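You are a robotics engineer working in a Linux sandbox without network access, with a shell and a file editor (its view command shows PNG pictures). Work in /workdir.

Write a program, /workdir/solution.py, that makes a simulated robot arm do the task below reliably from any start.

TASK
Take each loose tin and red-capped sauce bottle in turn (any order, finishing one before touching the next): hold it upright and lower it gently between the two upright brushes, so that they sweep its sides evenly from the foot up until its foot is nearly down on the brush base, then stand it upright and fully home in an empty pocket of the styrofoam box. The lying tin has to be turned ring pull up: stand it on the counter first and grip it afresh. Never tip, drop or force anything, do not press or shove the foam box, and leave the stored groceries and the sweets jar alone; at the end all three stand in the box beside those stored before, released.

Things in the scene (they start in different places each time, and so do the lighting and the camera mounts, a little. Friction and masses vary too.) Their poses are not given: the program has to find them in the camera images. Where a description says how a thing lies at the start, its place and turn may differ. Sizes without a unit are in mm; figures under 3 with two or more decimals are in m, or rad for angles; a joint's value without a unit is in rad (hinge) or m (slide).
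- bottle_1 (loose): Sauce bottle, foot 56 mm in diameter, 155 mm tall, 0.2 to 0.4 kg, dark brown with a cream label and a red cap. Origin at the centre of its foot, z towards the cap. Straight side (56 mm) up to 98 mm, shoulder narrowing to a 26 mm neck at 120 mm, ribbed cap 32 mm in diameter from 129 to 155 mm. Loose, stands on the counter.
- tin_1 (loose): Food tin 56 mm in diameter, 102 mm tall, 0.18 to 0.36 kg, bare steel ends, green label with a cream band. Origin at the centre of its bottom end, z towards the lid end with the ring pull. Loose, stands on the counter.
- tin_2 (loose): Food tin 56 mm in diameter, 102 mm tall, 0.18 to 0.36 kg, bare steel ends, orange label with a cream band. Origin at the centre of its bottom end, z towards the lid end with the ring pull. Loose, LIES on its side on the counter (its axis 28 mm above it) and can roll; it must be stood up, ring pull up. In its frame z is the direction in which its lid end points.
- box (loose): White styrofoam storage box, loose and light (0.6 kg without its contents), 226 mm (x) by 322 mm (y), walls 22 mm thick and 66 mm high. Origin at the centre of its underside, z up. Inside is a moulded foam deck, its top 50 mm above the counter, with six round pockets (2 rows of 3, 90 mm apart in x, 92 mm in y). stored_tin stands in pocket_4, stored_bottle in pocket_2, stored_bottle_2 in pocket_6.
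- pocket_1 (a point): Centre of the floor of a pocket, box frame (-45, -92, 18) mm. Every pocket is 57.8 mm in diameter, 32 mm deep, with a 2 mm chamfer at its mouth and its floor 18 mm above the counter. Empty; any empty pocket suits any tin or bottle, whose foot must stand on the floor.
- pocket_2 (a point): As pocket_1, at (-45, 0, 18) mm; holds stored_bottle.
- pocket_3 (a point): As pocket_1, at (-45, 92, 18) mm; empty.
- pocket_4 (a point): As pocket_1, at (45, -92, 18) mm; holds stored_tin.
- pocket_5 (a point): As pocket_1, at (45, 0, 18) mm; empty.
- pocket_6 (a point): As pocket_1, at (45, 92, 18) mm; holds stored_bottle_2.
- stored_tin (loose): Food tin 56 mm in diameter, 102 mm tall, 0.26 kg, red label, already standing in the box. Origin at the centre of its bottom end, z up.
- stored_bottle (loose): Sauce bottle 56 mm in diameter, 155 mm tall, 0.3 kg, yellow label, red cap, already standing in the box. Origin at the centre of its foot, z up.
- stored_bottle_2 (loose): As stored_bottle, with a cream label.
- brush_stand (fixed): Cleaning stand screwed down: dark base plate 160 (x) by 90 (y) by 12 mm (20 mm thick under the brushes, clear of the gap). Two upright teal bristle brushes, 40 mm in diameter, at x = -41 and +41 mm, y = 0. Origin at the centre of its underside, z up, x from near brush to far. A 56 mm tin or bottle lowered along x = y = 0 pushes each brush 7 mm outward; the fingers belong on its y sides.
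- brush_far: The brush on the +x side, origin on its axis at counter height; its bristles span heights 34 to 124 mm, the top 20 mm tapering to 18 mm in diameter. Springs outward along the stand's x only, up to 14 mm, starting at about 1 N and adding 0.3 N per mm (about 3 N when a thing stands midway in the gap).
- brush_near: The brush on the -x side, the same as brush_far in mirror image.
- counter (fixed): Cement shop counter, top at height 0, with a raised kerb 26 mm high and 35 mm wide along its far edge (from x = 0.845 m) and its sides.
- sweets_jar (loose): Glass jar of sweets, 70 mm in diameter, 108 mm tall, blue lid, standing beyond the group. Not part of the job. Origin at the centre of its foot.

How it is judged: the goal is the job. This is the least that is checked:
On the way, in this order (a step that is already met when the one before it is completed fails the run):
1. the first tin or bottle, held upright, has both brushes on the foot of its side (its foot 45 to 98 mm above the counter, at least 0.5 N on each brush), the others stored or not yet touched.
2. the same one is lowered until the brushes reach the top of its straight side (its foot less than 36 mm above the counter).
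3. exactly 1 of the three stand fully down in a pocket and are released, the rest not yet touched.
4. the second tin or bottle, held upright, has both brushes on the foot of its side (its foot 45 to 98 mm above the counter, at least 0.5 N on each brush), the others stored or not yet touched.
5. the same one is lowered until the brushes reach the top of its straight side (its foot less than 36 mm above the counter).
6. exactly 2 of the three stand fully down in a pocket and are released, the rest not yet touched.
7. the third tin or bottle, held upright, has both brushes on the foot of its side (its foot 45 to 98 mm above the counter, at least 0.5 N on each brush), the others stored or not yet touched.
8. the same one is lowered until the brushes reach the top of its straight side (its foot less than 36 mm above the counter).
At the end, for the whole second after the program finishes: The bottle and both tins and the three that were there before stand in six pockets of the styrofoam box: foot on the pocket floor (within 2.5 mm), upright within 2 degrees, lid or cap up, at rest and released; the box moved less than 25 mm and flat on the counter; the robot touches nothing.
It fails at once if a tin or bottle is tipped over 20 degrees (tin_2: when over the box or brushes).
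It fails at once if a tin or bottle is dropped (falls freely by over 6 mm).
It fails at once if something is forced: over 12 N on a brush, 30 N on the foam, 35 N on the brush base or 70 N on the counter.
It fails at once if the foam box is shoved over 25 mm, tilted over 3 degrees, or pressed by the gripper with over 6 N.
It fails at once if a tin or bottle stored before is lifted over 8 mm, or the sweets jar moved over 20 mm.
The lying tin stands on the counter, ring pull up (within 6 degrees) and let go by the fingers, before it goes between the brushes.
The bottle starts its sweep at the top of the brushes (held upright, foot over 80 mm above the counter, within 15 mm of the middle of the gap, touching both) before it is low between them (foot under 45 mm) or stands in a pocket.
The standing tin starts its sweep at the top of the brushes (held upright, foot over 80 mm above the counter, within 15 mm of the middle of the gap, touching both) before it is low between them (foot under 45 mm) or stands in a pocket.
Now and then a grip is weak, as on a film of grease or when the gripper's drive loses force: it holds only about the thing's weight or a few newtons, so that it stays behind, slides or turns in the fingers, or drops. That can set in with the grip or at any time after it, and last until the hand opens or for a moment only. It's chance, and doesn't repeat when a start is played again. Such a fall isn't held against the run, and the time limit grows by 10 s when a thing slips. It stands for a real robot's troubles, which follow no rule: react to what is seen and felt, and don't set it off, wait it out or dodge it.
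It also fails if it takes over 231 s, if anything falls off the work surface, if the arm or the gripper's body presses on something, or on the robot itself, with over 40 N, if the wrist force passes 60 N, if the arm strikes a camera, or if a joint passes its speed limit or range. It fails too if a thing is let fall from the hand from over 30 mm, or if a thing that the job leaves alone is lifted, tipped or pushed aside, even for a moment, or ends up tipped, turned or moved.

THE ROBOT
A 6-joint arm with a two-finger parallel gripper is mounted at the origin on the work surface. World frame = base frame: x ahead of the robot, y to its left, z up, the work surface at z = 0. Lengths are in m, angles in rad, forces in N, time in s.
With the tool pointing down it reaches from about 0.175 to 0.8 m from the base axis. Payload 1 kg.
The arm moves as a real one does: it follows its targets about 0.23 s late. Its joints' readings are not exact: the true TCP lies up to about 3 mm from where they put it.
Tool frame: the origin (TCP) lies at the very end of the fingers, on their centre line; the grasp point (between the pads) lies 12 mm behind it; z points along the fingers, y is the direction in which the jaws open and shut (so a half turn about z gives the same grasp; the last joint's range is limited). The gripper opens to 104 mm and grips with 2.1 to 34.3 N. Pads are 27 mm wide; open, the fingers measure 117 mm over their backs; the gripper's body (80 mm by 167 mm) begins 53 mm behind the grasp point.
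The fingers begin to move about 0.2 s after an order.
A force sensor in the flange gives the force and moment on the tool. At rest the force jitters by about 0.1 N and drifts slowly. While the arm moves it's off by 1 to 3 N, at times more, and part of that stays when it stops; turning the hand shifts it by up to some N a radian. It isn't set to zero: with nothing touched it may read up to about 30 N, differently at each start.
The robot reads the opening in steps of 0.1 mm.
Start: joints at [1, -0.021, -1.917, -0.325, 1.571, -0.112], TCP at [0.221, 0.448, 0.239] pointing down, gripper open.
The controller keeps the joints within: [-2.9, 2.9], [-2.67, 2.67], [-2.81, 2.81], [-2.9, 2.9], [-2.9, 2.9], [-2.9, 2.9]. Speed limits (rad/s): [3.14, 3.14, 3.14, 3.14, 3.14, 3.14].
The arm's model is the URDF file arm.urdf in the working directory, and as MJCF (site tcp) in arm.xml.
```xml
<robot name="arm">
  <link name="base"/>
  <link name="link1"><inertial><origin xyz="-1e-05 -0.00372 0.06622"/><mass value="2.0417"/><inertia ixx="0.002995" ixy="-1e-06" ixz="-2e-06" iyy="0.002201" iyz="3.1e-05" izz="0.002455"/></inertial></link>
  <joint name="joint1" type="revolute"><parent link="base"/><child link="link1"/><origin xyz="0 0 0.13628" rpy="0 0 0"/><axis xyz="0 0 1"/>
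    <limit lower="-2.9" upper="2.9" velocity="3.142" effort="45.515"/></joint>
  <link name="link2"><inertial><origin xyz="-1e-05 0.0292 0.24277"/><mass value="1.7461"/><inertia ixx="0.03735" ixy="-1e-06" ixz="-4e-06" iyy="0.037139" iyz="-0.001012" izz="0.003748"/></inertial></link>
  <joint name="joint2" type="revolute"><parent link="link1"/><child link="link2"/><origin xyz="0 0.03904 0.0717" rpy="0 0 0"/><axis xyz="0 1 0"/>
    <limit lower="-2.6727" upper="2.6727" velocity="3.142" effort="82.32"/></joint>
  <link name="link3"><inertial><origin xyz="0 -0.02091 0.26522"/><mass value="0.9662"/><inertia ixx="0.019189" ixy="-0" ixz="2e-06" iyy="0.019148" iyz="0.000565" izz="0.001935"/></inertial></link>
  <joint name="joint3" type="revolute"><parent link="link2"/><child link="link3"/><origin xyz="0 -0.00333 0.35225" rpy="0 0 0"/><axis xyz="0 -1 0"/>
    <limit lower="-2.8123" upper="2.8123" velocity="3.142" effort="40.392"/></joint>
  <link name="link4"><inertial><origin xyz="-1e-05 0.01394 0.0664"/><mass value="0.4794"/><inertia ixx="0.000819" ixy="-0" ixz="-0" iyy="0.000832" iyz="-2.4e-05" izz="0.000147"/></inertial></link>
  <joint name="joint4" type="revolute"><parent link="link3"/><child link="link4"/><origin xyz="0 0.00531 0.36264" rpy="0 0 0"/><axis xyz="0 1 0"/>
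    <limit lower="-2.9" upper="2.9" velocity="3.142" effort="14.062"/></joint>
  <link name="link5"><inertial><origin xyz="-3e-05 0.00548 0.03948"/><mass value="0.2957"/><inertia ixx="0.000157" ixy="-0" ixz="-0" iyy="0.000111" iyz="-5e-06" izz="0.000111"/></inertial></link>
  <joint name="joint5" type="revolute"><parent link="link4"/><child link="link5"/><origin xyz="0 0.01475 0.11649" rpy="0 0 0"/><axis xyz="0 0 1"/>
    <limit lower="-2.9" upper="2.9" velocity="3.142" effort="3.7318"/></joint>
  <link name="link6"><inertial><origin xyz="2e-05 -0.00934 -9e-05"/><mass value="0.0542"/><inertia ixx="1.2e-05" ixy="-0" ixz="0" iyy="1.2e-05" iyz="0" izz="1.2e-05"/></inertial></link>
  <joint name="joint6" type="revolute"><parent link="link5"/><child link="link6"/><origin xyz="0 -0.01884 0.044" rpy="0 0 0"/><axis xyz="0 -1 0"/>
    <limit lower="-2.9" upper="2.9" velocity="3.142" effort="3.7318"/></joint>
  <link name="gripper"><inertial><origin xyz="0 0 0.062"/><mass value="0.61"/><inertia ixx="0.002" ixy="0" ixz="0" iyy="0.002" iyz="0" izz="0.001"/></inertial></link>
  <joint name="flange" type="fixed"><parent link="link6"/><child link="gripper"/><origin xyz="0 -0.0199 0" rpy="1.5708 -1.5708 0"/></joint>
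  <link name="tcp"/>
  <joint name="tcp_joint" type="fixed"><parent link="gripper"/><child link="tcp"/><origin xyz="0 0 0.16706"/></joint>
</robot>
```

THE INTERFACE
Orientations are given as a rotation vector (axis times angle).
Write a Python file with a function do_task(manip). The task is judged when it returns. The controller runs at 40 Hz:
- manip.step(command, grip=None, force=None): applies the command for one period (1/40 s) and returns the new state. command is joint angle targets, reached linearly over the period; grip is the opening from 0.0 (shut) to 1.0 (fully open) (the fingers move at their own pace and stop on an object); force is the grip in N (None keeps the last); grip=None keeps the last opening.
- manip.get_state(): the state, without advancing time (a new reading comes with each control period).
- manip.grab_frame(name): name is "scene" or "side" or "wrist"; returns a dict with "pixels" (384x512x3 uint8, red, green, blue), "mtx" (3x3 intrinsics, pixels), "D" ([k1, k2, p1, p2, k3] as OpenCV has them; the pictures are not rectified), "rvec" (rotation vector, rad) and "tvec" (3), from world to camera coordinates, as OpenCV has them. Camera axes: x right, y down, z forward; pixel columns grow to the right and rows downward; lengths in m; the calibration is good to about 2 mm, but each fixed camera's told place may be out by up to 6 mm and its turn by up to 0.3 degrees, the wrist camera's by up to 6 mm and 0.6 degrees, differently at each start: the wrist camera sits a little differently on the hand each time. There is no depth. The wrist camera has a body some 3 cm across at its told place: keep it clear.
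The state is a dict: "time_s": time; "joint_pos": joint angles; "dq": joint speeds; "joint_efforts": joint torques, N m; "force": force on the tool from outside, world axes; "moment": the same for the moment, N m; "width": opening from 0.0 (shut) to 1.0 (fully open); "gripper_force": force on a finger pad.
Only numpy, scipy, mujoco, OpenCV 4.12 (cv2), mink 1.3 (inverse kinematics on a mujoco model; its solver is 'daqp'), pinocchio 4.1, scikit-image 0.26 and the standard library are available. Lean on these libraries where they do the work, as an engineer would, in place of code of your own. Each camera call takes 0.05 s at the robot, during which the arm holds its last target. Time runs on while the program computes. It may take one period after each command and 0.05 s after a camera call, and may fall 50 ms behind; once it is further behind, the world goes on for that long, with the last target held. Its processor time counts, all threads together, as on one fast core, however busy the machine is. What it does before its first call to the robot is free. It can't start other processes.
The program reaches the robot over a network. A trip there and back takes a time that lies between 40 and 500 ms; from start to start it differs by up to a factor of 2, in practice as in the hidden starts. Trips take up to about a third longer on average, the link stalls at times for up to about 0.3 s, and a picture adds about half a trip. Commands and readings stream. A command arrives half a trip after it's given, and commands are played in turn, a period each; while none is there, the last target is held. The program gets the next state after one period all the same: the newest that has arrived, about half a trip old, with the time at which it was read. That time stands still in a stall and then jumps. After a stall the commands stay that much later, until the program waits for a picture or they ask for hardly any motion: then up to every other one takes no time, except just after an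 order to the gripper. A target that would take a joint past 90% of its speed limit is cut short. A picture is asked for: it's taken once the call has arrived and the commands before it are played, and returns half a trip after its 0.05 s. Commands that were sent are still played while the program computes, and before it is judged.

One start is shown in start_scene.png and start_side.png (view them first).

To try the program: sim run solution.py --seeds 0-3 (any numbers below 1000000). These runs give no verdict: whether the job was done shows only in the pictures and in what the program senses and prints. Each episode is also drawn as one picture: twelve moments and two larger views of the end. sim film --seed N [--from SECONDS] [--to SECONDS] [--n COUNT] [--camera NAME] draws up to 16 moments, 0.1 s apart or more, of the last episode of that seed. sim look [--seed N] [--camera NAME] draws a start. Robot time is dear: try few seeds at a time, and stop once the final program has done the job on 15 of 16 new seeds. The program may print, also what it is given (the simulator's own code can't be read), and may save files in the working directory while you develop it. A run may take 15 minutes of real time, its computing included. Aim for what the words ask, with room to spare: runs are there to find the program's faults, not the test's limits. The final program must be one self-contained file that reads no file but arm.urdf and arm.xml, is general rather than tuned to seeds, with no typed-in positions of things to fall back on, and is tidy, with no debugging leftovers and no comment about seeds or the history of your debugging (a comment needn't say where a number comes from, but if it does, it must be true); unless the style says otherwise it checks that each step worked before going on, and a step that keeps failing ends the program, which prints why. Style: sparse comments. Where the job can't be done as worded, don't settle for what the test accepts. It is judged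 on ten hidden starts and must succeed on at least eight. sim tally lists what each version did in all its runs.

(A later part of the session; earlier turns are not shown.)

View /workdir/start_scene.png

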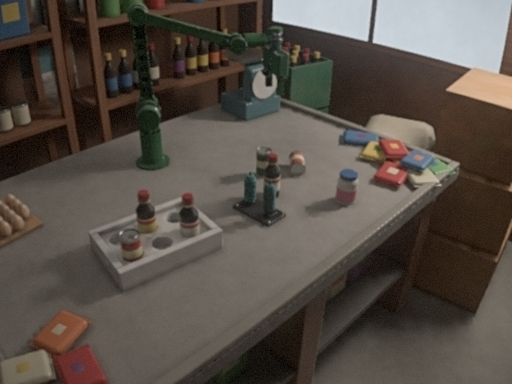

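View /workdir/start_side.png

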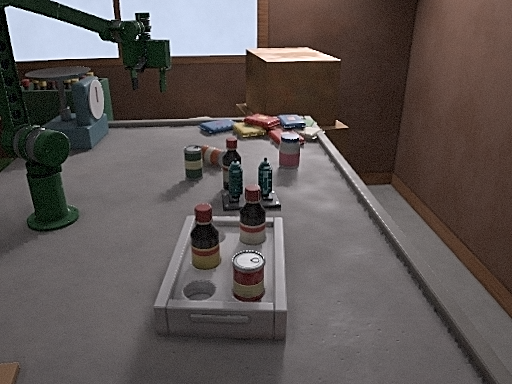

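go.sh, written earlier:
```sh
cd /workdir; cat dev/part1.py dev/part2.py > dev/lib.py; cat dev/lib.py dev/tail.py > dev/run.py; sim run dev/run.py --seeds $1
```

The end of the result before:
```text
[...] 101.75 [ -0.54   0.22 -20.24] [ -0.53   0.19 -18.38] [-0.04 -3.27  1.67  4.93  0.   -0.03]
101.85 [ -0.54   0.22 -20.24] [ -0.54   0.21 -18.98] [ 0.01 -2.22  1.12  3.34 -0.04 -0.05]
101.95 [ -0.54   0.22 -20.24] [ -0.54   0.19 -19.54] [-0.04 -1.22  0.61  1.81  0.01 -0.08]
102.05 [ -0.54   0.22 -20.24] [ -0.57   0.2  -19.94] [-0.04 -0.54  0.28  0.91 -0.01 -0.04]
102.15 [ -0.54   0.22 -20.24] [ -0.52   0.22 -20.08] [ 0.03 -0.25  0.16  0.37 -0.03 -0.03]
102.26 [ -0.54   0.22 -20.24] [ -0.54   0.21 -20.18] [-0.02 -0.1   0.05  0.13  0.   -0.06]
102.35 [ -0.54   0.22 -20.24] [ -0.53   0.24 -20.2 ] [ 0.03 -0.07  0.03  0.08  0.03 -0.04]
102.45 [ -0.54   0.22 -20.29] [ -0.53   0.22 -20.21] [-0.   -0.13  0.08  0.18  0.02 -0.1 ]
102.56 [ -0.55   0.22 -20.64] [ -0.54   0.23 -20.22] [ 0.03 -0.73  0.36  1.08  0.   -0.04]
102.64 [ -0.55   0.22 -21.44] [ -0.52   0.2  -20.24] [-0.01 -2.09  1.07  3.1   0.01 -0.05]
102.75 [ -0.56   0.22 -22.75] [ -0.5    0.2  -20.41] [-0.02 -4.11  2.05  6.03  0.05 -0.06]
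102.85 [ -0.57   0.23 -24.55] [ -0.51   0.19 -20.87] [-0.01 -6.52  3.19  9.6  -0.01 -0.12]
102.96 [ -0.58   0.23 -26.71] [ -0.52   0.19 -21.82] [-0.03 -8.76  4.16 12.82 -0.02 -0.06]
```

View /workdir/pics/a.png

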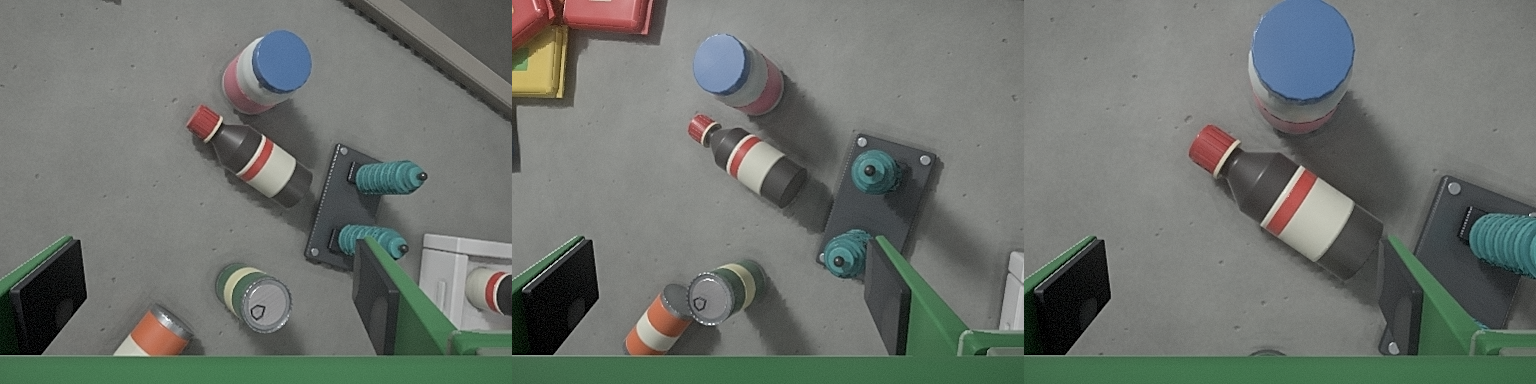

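```bash
cd /workdir; cat dev/part1.py
```

```bash
cd /workdir; cat dev/part2.py | head -420
```

```bash
cd /workdir; cat dev/part2.py | tail -n +421; echo ------; cat dev/tail.py; cat dev/go.sh; cat dev/faults.json; sim tally
```

```text
"""Sweep two tins and a bottle between the brushes and stand them in the foam box.

The wrist camera finds things by colour; a Kalman filter on their edges then refines their poses
together with the camera's mount, the joints' offsets and the pose of the thing in the hand.
"""
from collections import deque, namedtuple
from copy import copy
from itertools import product

import cv2
import mink
import mujoco
import numpy as np
from scipy.interpolate import CubicSpline
from scipy.ndimage import gaussian_filter1d
from scipy.spatial.transform import Rotation

cv2.setNumThreads(1)

DT = 1 / 40
OPENING = 0.104
RADIUS = 0.028
HEIGHT = {"bottle": 0.155, "tin_1": 0.102, "tin_2": 0.102}
POCKETS = {i + 1: np.array([0.09 * (i // 3) - 0.045, 0.092 * (i % 3 - 1), 0.018]) for i in range(6)}
STORED = {2: "bottle", 4: "tin", 6: "bottle"}
DECK, PLATE, BRUSH_X = 0.050, 0.012, 0.041
COUNTER = np.array([[0.15, -0.62], [0.83, 0.62]])
# Where the camera hangs and where it looks, to cover the counter within reach.
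SURVEY = [((0.34, 0.46), (0.36, 0.38)), ((0.38, 0.32), (0.58, 0.36)), ((0.56, 0.24), (0.37, 0.22)),
          ((0.64, 0.10), (0.58, 0.16)), ((0.32, 0.02), (0.42, 0.06)), ((0.50, -0.22), (0.50, -0.22))]
GRIP, TOUCH, ACCELERATION, ATTEMPTS, SLANT_OPENING = 25.0, 3.5, 1.5, 5, 0.076
JOINT_SPEED = np.array([1.4, 1.4, 1.4, 1.6, 1.6, 2.2])
UP = np.array([0.0, 0.0, 1.0])
inv, norm = np.linalg.inv, np.linalg.norm


class Failure(Exception):
    """A step did not work."""


def pose(p=(0, 0, 0), yaw=0.0, pitch=0.0, roll=0.0):
    T = np.eye(4)
    T[:3, :3] = Rotation.from_euler("ZYX", [yaw, pitch, roll]).as_matrix()
    T[:3, 3] = p
    return T


def nudged(T, shift=(0, 0, 0), turn=(0, 0, 0)):
    """T shifted, and turned about its own origin, along the axes of its parent."""
    T = T.copy()
    T[:3, :3] = Rotation.from_rotvec(turn).as_matrix() @ T[:3, :3]
    T[:3, 3] += shift
    return T


def apply(T, points):
    return np.asarray(points) @ T[:3, :3].T + T[:3, 3]


def heading(v):
    return np.arctan2(v[1], v[0])


def lean(T):
    return np.arccos(np.clip(T[2, 2], -1, 1))


def rotation_between(a, b):
    axis = np.cross(a, b)
    return axis * np.arctan2(norm(axis), a @ b) / max(norm(axis), 1e-12)


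def at_rest(T):
    """The nearest pose to T in which a tin or bottle stands or lies on the counter."""
    return pose((*T[:2, 3], 0)) if T[2, 2] > 0.7 else pose((*T[:2, 3], RADIUS), heading(T[:3, 2]), np.pi / 2)


def spokes(n):
    a = np.arange(n) * 2 * np.pi / n
    return np.c_[np.cos(a), np.sin(a), np.zeros(n)]


NOWHERE = pose(-5 * UP)


# ---------------------------------------------------------------- what things look like

RED, ORANGE, GREEN, TEAL, BLUE, DARK, CREAM, LIGHT, DULL, UNRED = range(10)
BRIGHTER = np.array([1.0, 1.0, 1.0]) / 3
REDDER = np.array([1.0, -0.5, -0.5])
GREENER = np.array([-1.0, 1.0, 0.0])
BLUER = np.array([-1.0, 0.0, 1.0])
ANY = np.zeros(3)
STEPS = np.arange(-28, 28.1, 0.5)

# An outline: the colour changes by `contrast` towards its left, as seen against `along`.
Edge = namedtuple("Edge", "points along contrast sigma name")


def ring(r, z, contrast, sigma=0.5, at=(0, 0), n=40, name=""):
    s = spokes(n)
    return Edge(r * s + [at[0], at[1], z], np.cross(UP, s), contrast, sigma, name)


def line(a, b, contrast, sigma=0.5, n=24, name=""):
    a, b = np.array(a), np.array(b)
    return Edge(np.linspace(a, b, n), np.tile((b - a) / norm(b - a), (n, 1)), contrast, sigma, name)


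def flanks(eye, r, z0, z1, contrast, sigma=0.5, at=(0, 0), name=""):
    """The two outlines of an upright cylinder as seen from `eye`."""
    d = eye[:2] - at
    if norm(d) < 1.3 * r:
        return []
    edges = []
    for side, ends in ((1, (z0, z1)), (-1, (z1, z0))):
        a = heading(d) + side * np.arccos(r / norm(d))
        x, y = at[0] + r * np.cos(a), at[1] + r * np.sin(a)
        edges.append(line((x, y, ends[0]), (x, y, ends[1]), contrast, sigma, 12, name))
    return edges


def arc(edge, eye, side):
    """The part of a ring that faces the eye (side 1) or is turned from it (side -1)."""
    sight = (eye - edge.points) / norm(eye - edge.points, axis=1)[:, None]
    keep = side * (np.cross(edge.along, UP) * sight).sum(1) > 0.03
    return edge._replace(points=edge.points[keep], along=edge.along[keep])


def rim_edges(eye):
    """Where the rounded tops of the box's walls are seen against the counter."""
    edges, r = [], 0.003
    for out, half, length in zip(spokes(4), (0.1127, 0.161) * 2, (0.15, 0.1) * 2):
        centre = (half - r) * out + (0.066 - r) * UP
        angle = np.arctan2((centre - eye) @ out, (eye - centre)[2])
        if angle > 0:
            p, along = centre + r * (np.cos(angle) * out + np.sin(angle) * UP), length * np.cross(UP, out)
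            # From nearly above, an end wall's handle shows just beyond its edge.
            for a, b in ((-1, -0.6), (0.6, 1)) if abs(out[1]) > 0.5 and angle < 0.3 else ((-1, 1),):
                edges.append(line(p + a * along, p + b * along, BRIGHTER, 0.4, int(25 * (b - a)), "rim" + "xy"[int(abs(out[1]) > 0.5)]))
    return edges


def edges_of(name, eye):
    if name == "box":
        edges = rim_edges(eye)
        for number, p in POCKETS.items():
            if STORED.get(number) == "bottle":
                edges.append(arc(ring(0.0155, p[2] + 0.1542, REDDER, 1.0, p[:2], 24, "scap"), eye, -1))
            elif number in STORED:
                edges.append(ring(0.0208, p[2] + 0.1003, BRIGHTER, 1.5, p[:2], name="slid"))
            else:
                edges.append(arc(ring(0.029, 0.049, -BRIGHTER, 0.4, p[:2], 60, name="mouthN"), eye, 1))
                edges.append(arc(ring(0.0293, DECK, -BRIGHTER, 1.0, p[:2], name="mouthF"), eye, -1))
        return edges
    if name == "stand":
        screws = [ring(0.005, 0.0147, BRIGHTER, 0.7, (x, y), 12, "screw") for x in (-0.07, 0.07) for y in (-0.035, 0.035)]
        return screws + [ring(0.0048, 0.130, -GREENER, 1.0, (x, 0), 12, "knob") for x in (-BRUSH_X, BRUSH_X)]

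    if name == "jar":
        return [arc(ring(0.0305, 0.108, BLUER, 1.5, n=90, name="jar"), eye, -1), *flanks(eye, 0.0347, 0.01, 0.08, ANY, 1.5, name="jflank")]

    def hoop(z, contrast, sigma=0.5, r=0.0277, name=""):
        return arc(ring(r, z, contrast, sigma, n=60, name=name), eye, 1)

    if name == "bottle":
        return [arc(ring(0.0154, 0.1544, REDDER, 0.6, name="cap"), eye, -1), hoop(0.0285, BRIGHTER, 0.5, 0.0282, name="blo"),
                hoop(0.0775, -BRIGHTER, 0.6, name="bhi"), hoop(0.130, REDDER, 1.0, 0.0163, name="collar"), hoop(0.127, BRIGHTER, 0.8, 0.0175, name="collar2"),
                *flanks(eye, 0.0277, 0.005, 0.095, ANY, 0.9, name="bflank"), *flanks(eye, 0.0158, 0.133, 0.152, REDDER, 0.9, name="cflank")]
    label = -BRIGHTER if name == "tin_1" else REDDER
    edges = [hoop(0.041, -label, name="lo"), hoop(0.067, label, name="hi"), hoop(0.0937, -label, 0.7, 0.0272, name="lhi" + name[-1]),
             *flanks(eye, 0.0277, 0.01, 0.092, ANY, 0.8, name="tflank")]
    if norm(eye[:2]) > 0.8 * abs(eye[2] - 0.05):
        return edges + [hoop(0.0097, label, 0.5, 0.0274, name="llo")]
    return edges + [arc(ring(0.0274, 0.102, ANY, 0.9, name="top"), eye, -1), ring(0.0208, 0.1004, BRIGHTER, 1.1, name="lid")]


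def pad_edges(width):
    """The tips and far edges of the pads, in the tool frame."""
    edges = []
    for side in (1, -1):
        y = side * width / 2
        corners = np.array([[0.01, y, -0.0008], [-0.01, y, -0.0008], [-0.0125, y, -0.005], [-0.0125, y, -0.025]])
        for a, b in (corners[:2], corners[2:]):
            edges.append(line(*((a, b) if side > 0 else (b, a)), -BRIGHTER, 0.4, 12, "pad%d" % (a[2] < -.003)))
    return edges


def patches_of(name):
    """Rows of (point, outward normal, colour) on a thing's surface."""
    def patch(r, z, colour, slope=0.0, at=(0, 0), n=12):
        s = spokes(n)
        return np.c_[r * s + [at[0], at[1], z], np.cos(slope) * s + np.sin(slope) * UP, np.full(n, colour)]

    def top(r, z, colour, at=(0, 0), n=8):
        return patch(r, z, colour, np.pi / 2, at, n)

    def border(x, y, z, colour, n=6):
        u = np.linspace(-1, 1, n)
        xy = [p for s in (-1, 1) for t in u for p in ((s * x, t * y), (t * x, s * y))]
        return np.array([(*p, z, *UP, colour) for p in xy])

    if name == "box":
        rows = [border(0.104, 0.152, 0.066, LIGHT), border(0.123, 0.171, 0.066, DULL)]
        rows += [top(0.011, 0.173, RED, POCKETS[i][:2], 12) for i in STORED if STORED[i] == "bottle"]
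    elif name == "stand":
        rows = [top(r, z, TEAL, (x, 0)) for x in (-BRUSH_X, BRUSH_X) for r, z in ((0.009, 0.118), (0.015, 0.104))]
        rows.append(border(0.066, 0.036, PLATE, DARK, 3))
    elif name == "jar":
        rows = [top(0.025, 0.108, BLUE, n=12), top(0.012, 0.108, BLUE), top(0.05, 0.108, DULL)]
    elif name == "bottle":
        rows = [top(0.012, 0.155, RED), top(0.005, 0.155, RED), patch(0.016, 0.147, RED), patch(0.016, 0.138, RED),
                patch(0.024, 0.107, DARK, 0.7), patch(RADIUS, 0.092, DARK), patch(RADIUS, 0.012, DARK),
                patch(RADIUS, 0.045, UNRED)]
    else:
        label = GREEN if name == "tin_1" else ORANGE
        rows = [patch(RADIUS, z, label, n=16) for z in (0.015, 0.031, 0.072, 0.087)]
        rows += [patch(RADIUS, z, CREAM, n=16) for z in (0.046, 0.057)]
    return np.vstack(rows)


class Picture:
    """An undistorted wrist picture, with the colour classes of what the hand does not hide."""

    def __init__(self, frame, width):
        self.K, self.width = np.array(frame["mtx"]), width
        self.told = inv(nudged(np.eye(4), np.ravel(frame["tvec"]), np.ravel(frame["rvec"])))
        rgb = cv2.undistort(frame["pixels"], self.K, np.array(frame["D"])).astype(np.float32)
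        self.rgb = cv2.GaussianBlur(rgb, (0, 0), 0.8)
        self.camera = self.q = self.free = self._colours = None

    def project(self, points):
        p = apply(inv(self.camera), points)
        return p[..., :2] / np.maximum(p[..., 2:], 1e-3) * self.K[0, 0] + self.K[:2, 2]

    def index(self, uv):
        """Row and column of each pixel; the picture's border, which is never free, stands for outside."""
        rows, columns = self.rgb.shape[:2]
        return np.clip(uv[..., 1] + 0.5, 0, rows - 1).astype(int), np.clip(uv[..., 0] + 0.5, 0, columns - 1).astype(int)

    def mask_hand(self, tool):
        free = np.zeros(self.rgb.shape[:2], np.uint8)
        free[2:-2, 2:-2] = 1
        r, g, b = self.rgb[:, 150:350].transpose(2, 0, 1)
        housing = np.flatnonzero(((g > 1.2 * r) & (g > 1.08 * b)).mean(1) < 0.8)
        self.horizon = max(housing.max() - 4, 280)
        free[self.horizon:] = 0
        self.frame_free = free.copy()
        for side in (1, -1):
            finger = [(x, side * (self.width / 2 + y), z) for x in (-0.016, 0.016)
                      for y, z in ((-0.002, 0.003), (0.009, 0.003), (-0.002, -0.08), (0.03, -0.08))]
            hull = cv2.convexHull(self.project(apply(tool, finger)).astype(np.int32))
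            cv2.fillConvexPoly(free, hull, 0)
        self.free = free

    def contrasts(self, uv, normal, contrast):
        """How strongly the colour changes in the expected way, at STEPS along each normal."""
        grid = (uv[:, None] + STEPS[:, None] * normal[:, None]).astype(np.float32)
        slope = np.gradient(cv2.remap(self.rgb, grid, None, cv2.INTER_LINEAR, borderMode=cv2.BORDER_REPLICATE), 0.5, axis=1)
        return np.where(contrast.any(1)[:, None], np.einsum("nsc,nc->ns", slope, contrast), norm(slope, axis=2) / 2)

    def shows_ring_pull(self, tin):
        """Whether the top of a standing tin has thin dark lines on it."""
        grid = np.mgrid[-0.026:0.026:0.0005, -0.026:0.026:0.0005, 0.1004:0.1005].squeeze().T
        top = cv2.remap(self.rgb.mean(2), self.project(apply(tin, grid)).astype(np.float32), None, cv2.INTER_LINEAR)
        lines = top < 0.75 * cv2.morphologyEx(top, cv2.MORPH_CLOSE, np.ones((9, 9)))
        print("  ring", lines[norm(grid[..., :2], axis=2) < 0.019].mean())
        return lines[norm(grid[..., :2], axis=2) < 0.019].mean() > 0.012

    @property
    def colours(self):
        if self._colours is None:
            sample = self.rgb[::6, ::6][self.free[::6, ::6] > 0]
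            grey = np.median(sample[np.ptp(sample, axis=1) < 0.2 * sample.max(1)], 0)
            h, s, v = cv2.split(cv2.cvtColor(self.rgb / grey, cv2.COLOR_RGB2HSV))
            vivid, tinted = (s > 0.3) & (v > 0.4), (s > 0.2) & (v > 0.3)
            red = vivid & ((h > 345) | (h < 9))
            cream, light = (h > 35) & (h < 85) & (s > 0.08) & (s < 0.45) & (v > 0.6), (s < 0.25) & (v > 1.17)
            masks = [red, (h >= 5) & (h < 32) & (s > 0.18) & (v > 0.35),
                     (h > 85) & (h < 168) & (s > 0.08) & (v > 0.2) & (v < 0.9), tinted & (h >= 163) & (h < 197),
                     tinted & (h >= 197) & (h < 240) & (v > 0.6), (v < 0.7) & ~vivid,
                     cream | light, light, (s < 0.2) & (v < 1.17), ~red]
            self._colours = np.array([cv2.blur(m.astype(np.float32), (5, 5)) for m in masks])
        return self._colours


def nearest_peaks(strength, reach):
    """Distance along each normal to the likeliest edge, and whether there is one."""
    before, here, after, steps = strength[:, :-2], strength[:, 1:-1], strength[:, 2:], STEPS[1:-1]
    peak = (here >= before) & (here > after) & (here > 1.5)
    merit = peak * np.sqrt(np.abs(here)) * np.exp(-0.5 * (steps / reach[:, None]) ** 2)
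    best = np.arange(len(merit)), merit.argmax(1)
    curve = np.minimum(before[best] - 2 * here[best] + after[best], -1e-6)
    return steps[best[1]] + 0.25 * (before[best] - after[best]) / curve, merit[best] > 0.1


def colour_match(name, poses, pictures):
    """For each pose: how much of the visible surface has the right colour, and how much is visible."""
    patches = patches_of(name).astype(np.float32)
    poses = np.asarray(poses, np.float32)
    turn = poses[:, :3, :3].transpose(0, 2, 1)
    points, normals = patches[:, :3] @ turn + poses[:, None, :3, 3], patches[:, 3:6] @ turn
    right = seen = 0.0
    for picture in pictures:
        ray = picture.camera[:3, 3].astype(np.float32) - points
        row, column = picture.index(picture.project(points))
        facing = np.einsum("ijk,ijk->ij", ray, normals) / np.sqrt(np.einsum("ijk,ijk->ij", ray, ray))
        weight = np.maximum(facing, 0) * picture.free[row, column]
        right += (weight * picture.colours[patches[:, 6].astype(int), row, column]).sum(1)
        seen += weight.sum(1)
    return right, seen


def search(name, pictures, lying=False, allowed=None):
    """The few places on the counter that best fit a thing's colours, as (score, pose)."""
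    colour = {"box": RED, "stand": TEAL, "jar": BLUE, "bottle": RED, "tin_1": GREEN, "tin_2": ORANGE}[name]
    anchor = {"box": POCKETS[2] + 0.155 * UP, "stand": (BRUSH_X, 0, 0.11), "jar": 0.108 * UP,
              "bottle": 0.148 * UP}.get(name, 0.078 * UP)
    rest = (pose(RADIUS * UP, pitch=np.pi / 2) if lying else pose())
< truncated lines 320-367 >
... post(0.022, 0.1, 0.11, at), post(0.016, 0.11, 0.155, at)]
        return [post(RADIUS, 0, 0.102, at)]

    if name == "box":
        walls = [block(0.011, 0.161, 0.066, (s * 0.102, 0)) for s in (-1, 1)]
        walls += [block(0.113, 0.011, 0.066, (0, s * 0.15)) for s in (-1, 1)]
        return [block(0.1, 0.15, DECK), *walls, *(s for i in STORED for s in item(STORED[i], POCKETS[i]))]
    if name == "stand":
        return [block(0.08, 0.045, PLATE), *(post(r, z0, z1, (x, 0, 0)) for x in (-BRUSH_X, BRUSH_X)
                                            for r, z0, z1 in ((0.02, PLATE, 0.112), (0.004, 0.112, 0.128)))]
    return [post(0.036, 0, 0.108)] if name == "jar" else item(name)


class Model:
    """The arm and the things as simple solids, for kinematics, lines of sight and clearances."""

    def __init__(self):
        spec, shape = mujoco.MjSpec.from_file("arm.xml"), mujoco.mjtGeom
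        spec.worldbody.add_geom(name="counter", type=shape.mjGEOM_PLANE, size=(2, 2, 1), group=1)
        for name in THINGS:
            body = spec.worldbody.add_body(name=name, mocap=True)
            for kind, size, at in solids_of(name):
                body.add_geom(type=kind, size=size, pos=at)
        for link, r, ends in (("link3", 0.04, (0, -0.02, 0, 0, -0.02, 0.36)), ("link4", 0.04, (0, 0.015, 0, 0, 0.015, 0.1)),
                              ("link5", 0.04, (0, 0.02, 0.044, 0, -0.01, 0.044))):
            spec.body(link).add_geom(name=link, type=shape.mjGEOM_CAPSULE, size=(r, 0, 0), fromto=ends, group=1)
        hand = spec.body("gripper").add_body(name="tool", pos=spec.site("tcp").pos)
        hand.add_geom(name="housing", type=shape.mjGEOM_BOX, size=(0.04, 0.0835, 0.05), pos=(0, 0, -0.115), group=1)
        hand.add_geom(name="camera", type=shape.mjGEOM_SPHERE, size=(0.028, 0, 0), pos=(0.068, 0.018, -0.146), group=1)
        for side in (1, -1):
            hand.add_geom(name=f"finger{side}", type=shape.mjGEOM_BOX, size=(0.0135, 0.004, 0.0325),
                          pos=(0, side * OPENING / 2, -0.0325), group=1)
        self.m = spec.compile()
        self.d = mujoco.MjData(self.m)
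        self.geoms = {name: list(np.flatnonzero(self.m.geom_bodyid == self.m.body(name).id)) for name in THINGS}
        self.geoms["arm"] = list(np.flatnonzero(self.m.geom_group == 1)[1:])
        self.fingers = [self.m.geom(f"finger{side}").id for side in (1, -1)]
        self.solver = mink.Configuration(self.m)
        self.task = mink.FrameTask("tcp", "site", position_cost=1.0, orientation_cost=0.3)

    def fk(self, q):
        self.d.qpos[:] = q
        mujoco.mj_kinematics(self.m, self.d)
        T = np.eye(4)
        T[:3, :3], T[:3, 3] = self.d.site("tcp").xmat.reshape(3, 3), self.d.site("tcp").xpos
        return T

    def ik(self, T, q):
        """The joint angles near q that put the tool at T, or None."""
        self.solver.update(np.array(q))
        self.task.set_target(mink.SE3.from_matrix(T))
        for _ in range(30):
            v = mink.solve_ik(self.solver, [self.task], 1.0, "daqp", damping=1e-6, limits=[])
            size = np.abs(v).max()
            self.solver.integrate_inplace(v * min(1.0, 0.5 / (size + 1e-12)), 1.0)
            if size < 1e-3:
                return self.solver.q
        return None

    def place(self, poses):
        for name in THINGS:
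            T, i = poses.get(name, NOWHERE), self.m.body(name).mocapid[0]
            self.d.mocap_pos[i] = T[:3, 3]
            mujoco.mju_mat2Quat(self.d.mocap_quat[i], T[:3, :3].flatten())
        mujoco.mj_kinematics(self.m, self.d)

    def reach(self, T):
        """Elbow-up joint angles for the tool pose T, or None."""
        bearing = heading(T[:3, 3])
        q = self.ik(T, [bearing, 0, -1.7, -0.1, np.pi / 2, bearing - heading(T[:3, 0])])
        if q is not None:
            q = (q + np.pi) % (2 * np.pi) - np.pi
            return q if self.allowed(q) else None

    def allowed(self, q):
        return (np.abs(q) < self.m.jnt_range[:, 1] - 0.12).all() and q[2] < -0.35 and 0.3 < q[4] < np.pi - 0.3

    def clearance(self, q, width, poses, held=None, ignore=()):
        """The least distance from the arm and what it holds to everything else, up to 40 mm."""
        m, d = self.m, self.d
        m.geom_pos[self.fingers, 1] = np.array([1, -1]) * (width / 2 + 0.004)
        tool = self.fk(q)
        self.place({name: tool @ T if name == held else T for name, T in poses.items()})
        moving = self.geoms["arm"] + (self.geoms[held] if held and held not in ignore else [])
        still = [g for name in THINGS if name != held and name not in ignore for g in self.geoms[name]]
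        gaps = norm(d.geom_xpos[moving, None] - d.geom_xpos[still], axis=2) - m.geom_rbound[moving, None] - m.geom_rbound[still]
        pairs = [(moving[i], still[j]) for i, j in np.argwhere(gaps < 0.04)]
        pairs += [(m.geom(part).id, m.geom("link3").id) for part in ("housing", "camera")]
        pairs += [(g, m.geom("counter").id) for g in moving if g not in self.fingers]
        return min(mujoco.mj_geomDistance(m, d, a, b, 0.04, None) for a, b in pairs)

    def first_hits(self, eye, points):
        """The body that the line of sight to each point meets first, and how far before the point."""
        rays = points - eye
        length = norm(rays, axis=1)
        bodies, gaps, geom = np.zeros(len(rays), int), np.zeros(len(rays)), np.zeros(1, np.int32)
        groups = np.array([1, 0, 0, 0, 0, 0], np.uint8)
        for i, ray in enumerate(rays / length[:, None]):
            distance = mujoco.mj_ray(self.m, self.d, eye, ray, groups, 1, -1, geom)
            if distance >= 0:
                bodies[i], gaps[i] = self.m.geom_bodyid[geom[0]], length[i] - distance
        return bodies, gaps


# ---------------------------------------------------------------- estimation

class Tracker:
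    """Iterated Kalman filter on edges. A pose is in the world frame, or in the tool frame for the held thing."""

    BLOCKS = {name: slice(6 * i, 6 * i + 6) for i, name in enumerate(("joints", "mount", "sag", *THINGS))}

    def __init__(self, model, told_mount):
        self.model, self.told_mount = model, told_mount
        self.offsets, self.sag = np.zeros(6), np.zeros(6)
        self.poses, self.held, self.filled = {"mount": told_mount.copy()}, None, set()
        self.P = np.zeros((6 * len(self.BLOCKS),) * 2)
        self.forget("joints", [0, 0.003, 0.003, 0.004, 0.004, 0.004])
        self.forget("mount", [0.004] * 3 + [0.007] * 3)

    def fork(self):
        twin = copy(self)
        twin.poses, twin.P = dict(self.poses), self.P.copy()
        return twin

    def adopt(self, twin):
        self.offsets, self.sag, self.P = twin.offsets, twin.sag, twin.P
        self.poses.update(twin.poses)

    def forget(self, name, sigmas):
        block = self.BLOCKS[name]
        self.P[block, :] = self.P[:, block] = 0
        self.P[block, block] = np.diag(np.square(sigmas))

    def loosen(self, name, sigmas):
        self.P[self.BLOCKS[name], self.BLOCKS[name]] += np.diag(np.square(sigmas))

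    def let_slip(self, slide, turn):
        """Allow the held thing to have slid along itself and turned about the pads."""
        T = self.poses[self.held]
        y = np.array([0.0, 1.0, 0.0])
        modes = np.array([slide * np.r_[T[:3, 2], 0 * y], turn * np.r_[np.cross(y, T[:3, 3] + 0.012 * UP), y]])
        self.forget(self.held, [0.0005, 0.0002, 0.0005, 0.001, 0.001, 0.001])
        self.P[self.BLOCKS[self.held], self.BLOCKS[self.held]] += modes.T @ modes

    def put(self, name, T, shift=0.008, yaw=0.0):
        self.poses[name] = T
        self.forget(name, [shift, shift, 0, 0, 0, yaw])

    def tool(self, q):
        return nudged(self.model.fk(q + self.offsets), self.sag[:3], self.sag[3:])

    def world(self, tool):
        return {name: tool @ T if name == self.held else T for name, T in self.poses.items() if name in THINGS}

    def aim(self, picture):
        tool = self.tool(picture.q)
        picture.camera = tool @ self.poses["mount"]
        picture.mask_hand(tool)
        return tool

    def shift(self, dx):
        self.offsets = self.offsets + dx[self.BLOCKS["joints"]]
        self.sag = self.sag + dx[self.BLOCKS["sag"]]
        for name, T in self.poses.items():
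            self.poses[name] = nudged(T, *dx[self.BLOCKS[name]].reshape(2, 3))

    def visible_edges(self, picture, names):
        """The edge points in plain view, as arrays: owner, point, direction, contrast, variance."""
        tool = self.aim(picture)
        frames = {**self.world(tool), "pads": tool}
        self.model.place(frames)
        eye, rows = picture.camera[:3, 3], []
        for k, name in enumerate(names):
            T = frames[name]
            for edge in pad_edges(picture.width) if name == "pads" else edges_of(name, apply(inv(T), eye)):
                points = apply(T, edge.points)
                uv = picture.project(points)
                keep = (picture.frame_free if name == "pads" else picture.free)[picture.index(uv)] > 0
                if name == "box":
                    for number in self.filled:
                        keep &= norm((edge.points - POCKETS[number])[:, :2], axis=1) > 0.035
                if name != "pads" and keep.any():
                    across = np.cross(edge.along[keep] @ T[:3, :3].T, points[keep] - eye)
                    across *= 0.002 / norm(across, axis=1)[:, None]
                    (a, gap_a), (b, gap_b) = (self.model.first_hits(eye, points[keep] + s * across) for s in (1, -1))
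                    own = self.model.m.body(name).id
                    hidden = ((a != own) & (gap_a > 0.003)) | ((b != own) & (gap_b > 0.003))
                    keep[keep] = ~hidden & (np.minimum(gap_a, gap_b) < 0.003) & (np.maximum(gap_a, gap_b) < 0.03)
                n = keep.sum()
                # Errors along one edge are much alike, so it counts as no more than five readings.
                rows.append(np.c_[np.full(n, k), edge.points[keep], edge.along[keep], np.tile(edge.contrast, (n, 1)),
                                  np.full(n, edge.sigma ** 2 * max(1, n / 5))])
                self.names += [edge.name] * n
        rows = np.vstack(rows)
        return rows[:, 0].astype(int), rows[:, 1:4], rows[:, 4:7], rows[:, 7:10], rows[:, 10]

    def linearise(self, picture, names, owner, points, along):
        """Each edge point's pixel, its normal, and how it moves along that normal with the state."""
        tool = self.tool(picture.q)
        anchors, axes = self.model.d.xanchor.copy(), self.model.d.xaxis.copy()
        picture.camera = camera = tool @ self.poses["mount"]
        frames = {**self.world(tool), "pads": tool}
        T = np.array([frames[name] for name in names])[owner]
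        X = np.einsum("nij,nj->ni", T[:, :3, :3], points) + T[:, :3, 3]
        uv = picture.project(X)
        tangent = picture.project(X + 1e-4 * np.einsum("nij,nj->ni", T[:, :3, :3], along)) - uv
        normal = tangent[:, ::-1] * [1, -1] / norm(tangent, axis=1)[:, None]
        p = apply(inv(camera), X)
        g = picture.K[0, 0] / p[:, 2:] * np.c_[normal, -(normal * p[:, :2]).sum(1) / p[:, 2]] @ camera[:3, :3].T

        def motion(origin, parent):
            return np.c_[g @ parent[:3, :3], np.cross(X - origin, g) @ parent[:3, :3]]

        H = np.zeros((len(X), len(self.P)))
        H[:, self.BLOCKS["mount"]] = -motion(camera[:3, 3], tool)
        for k, name in enumerate(names):
            mine, carried = owner == k, name in ("pads", self.held)
            if name != "pads":
                H[mine, self.BLOCKS[name]] = motion(frames[name][:3, 3], tool if carried else np.eye(4))[mine]
            if not carried:
                H[mine, self.BLOCKS["sag"]] = -motion(tool[:3, 3], np.eye(4))[mine]
                H[mine, self.BLOCKS["joints"]] = -np.einsum("njk,jk->nj", np.cross(X[mine, None] - anchors, g[mine, None]), axes)
        return uv, normal, H

    def snap(self, block, strength, H):
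        """The change of a poorly known pose that lays its edges on the strongest contrasts."""
        values, vectors = np.linalg.eigh(self.P[block, block])
        draws = np.random.default_rng(0).normal(size=(700, 6)) @ (vectors * np.sqrt(np.abs(values))).T
        draws[0] = 0
        gain, best = np.sqrt(np.clip(strength, 0, 16)), np.zeros((1, 6))
        for scale, blur in ((1.0, 2.5), (0.35, 1.2), (0.12, 0.3)):
            trials = best[np.arange(len(draws)) % len(best)] + scale * draws
            at = np.clip(np.rint((trials @ H[:, block].T - STEPS[0]) * 2), 0, len(STEPS) - 1).astype(int)
            score = gaussian_filter1d(gain, blur, axis=1)[np.arange(len(gain)), at].sum(1)
            best = trials[np.argsort(-score)[:5]]
        dx = np.zeros(len(self.P))
        dx[block] = best[0]
        return dx

    def update(self, picture, names):
        """Fit the named things to a picture. Returns the share of each one's visible edges that was found."""
        self.sag = np.zeros(6)
        self.forget("sag", [0.0005] * 3 + [0.001] * 3)
        x, prior = np.zeros(len(self.P)), self.P
        blocks = {name: self.BLOCKS.get(name, self.BLOCKS["mount"]) for name in names}
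        vague = [name for name in names if np.diag(prior)[blocks[name]][:3].max() > 0.0025 ** 2]
        for i, limit in enumerate((0, 6, 4, 3, 2, 1.5, 1.2, 1.2)):
            if i in (0, 2):
                self.names = []
                owner, points, along, contrast, variance = self.visible_edges(picture, names)
                if not len(owner):
                    return dict.fromkeys(names, 0.0)
            uv, normal, H = self.linearise(picture, names, owner, points, along)
            strength = picture.contrasts(uv, normal, contrast)
            if i == 0:
                mine = {name: owner == names.index(name) for name in vague}
                dx = sum((self.snap(blocks[name], strength[m], H[m]) for name, m in mine.items() if m.sum() > 15), 0 * x)
            else:
                reach = np.clip(1.5 * np.sqrt(np.abs((H @ prior * H).sum(1))), 1.2, limit)
                reach = np.where(np.isin(names, vague)[owner], np.minimum(reach, 2.5), reach)
                residual, found = nearest_peaks(strength, reach)
                weight = found / variance / (1 + (residual / (0.7 * reach)) ** 2) ** 2
                A = H.T * weight @ H
                self.P = np.linalg.solve(np.eye(len(x)) + prior @ A, prior)
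                dx = self.P @ (H.T @ (weight * np.where(found, residual, 0)) + A @ x) - x
            self.shift(dx)
            x += dx
        self.P = (self.P + self.P.T) / 2
        self.aim(picture)
        self.dbg2 = H, owner, points, along, variance
        self.debug = uv, normal, residual, found, self.names
        self.score = np.sqrt(np.clip(strength[:, np.abs(STEPS) <= 1].max(1), 0, 16)).mean()
        close = found & (np.abs(residual) < 1.5)
        return {name: close[owner == k].sum() / max((owner == k).sum(), 30) for k, name in enumerate(names)}
```

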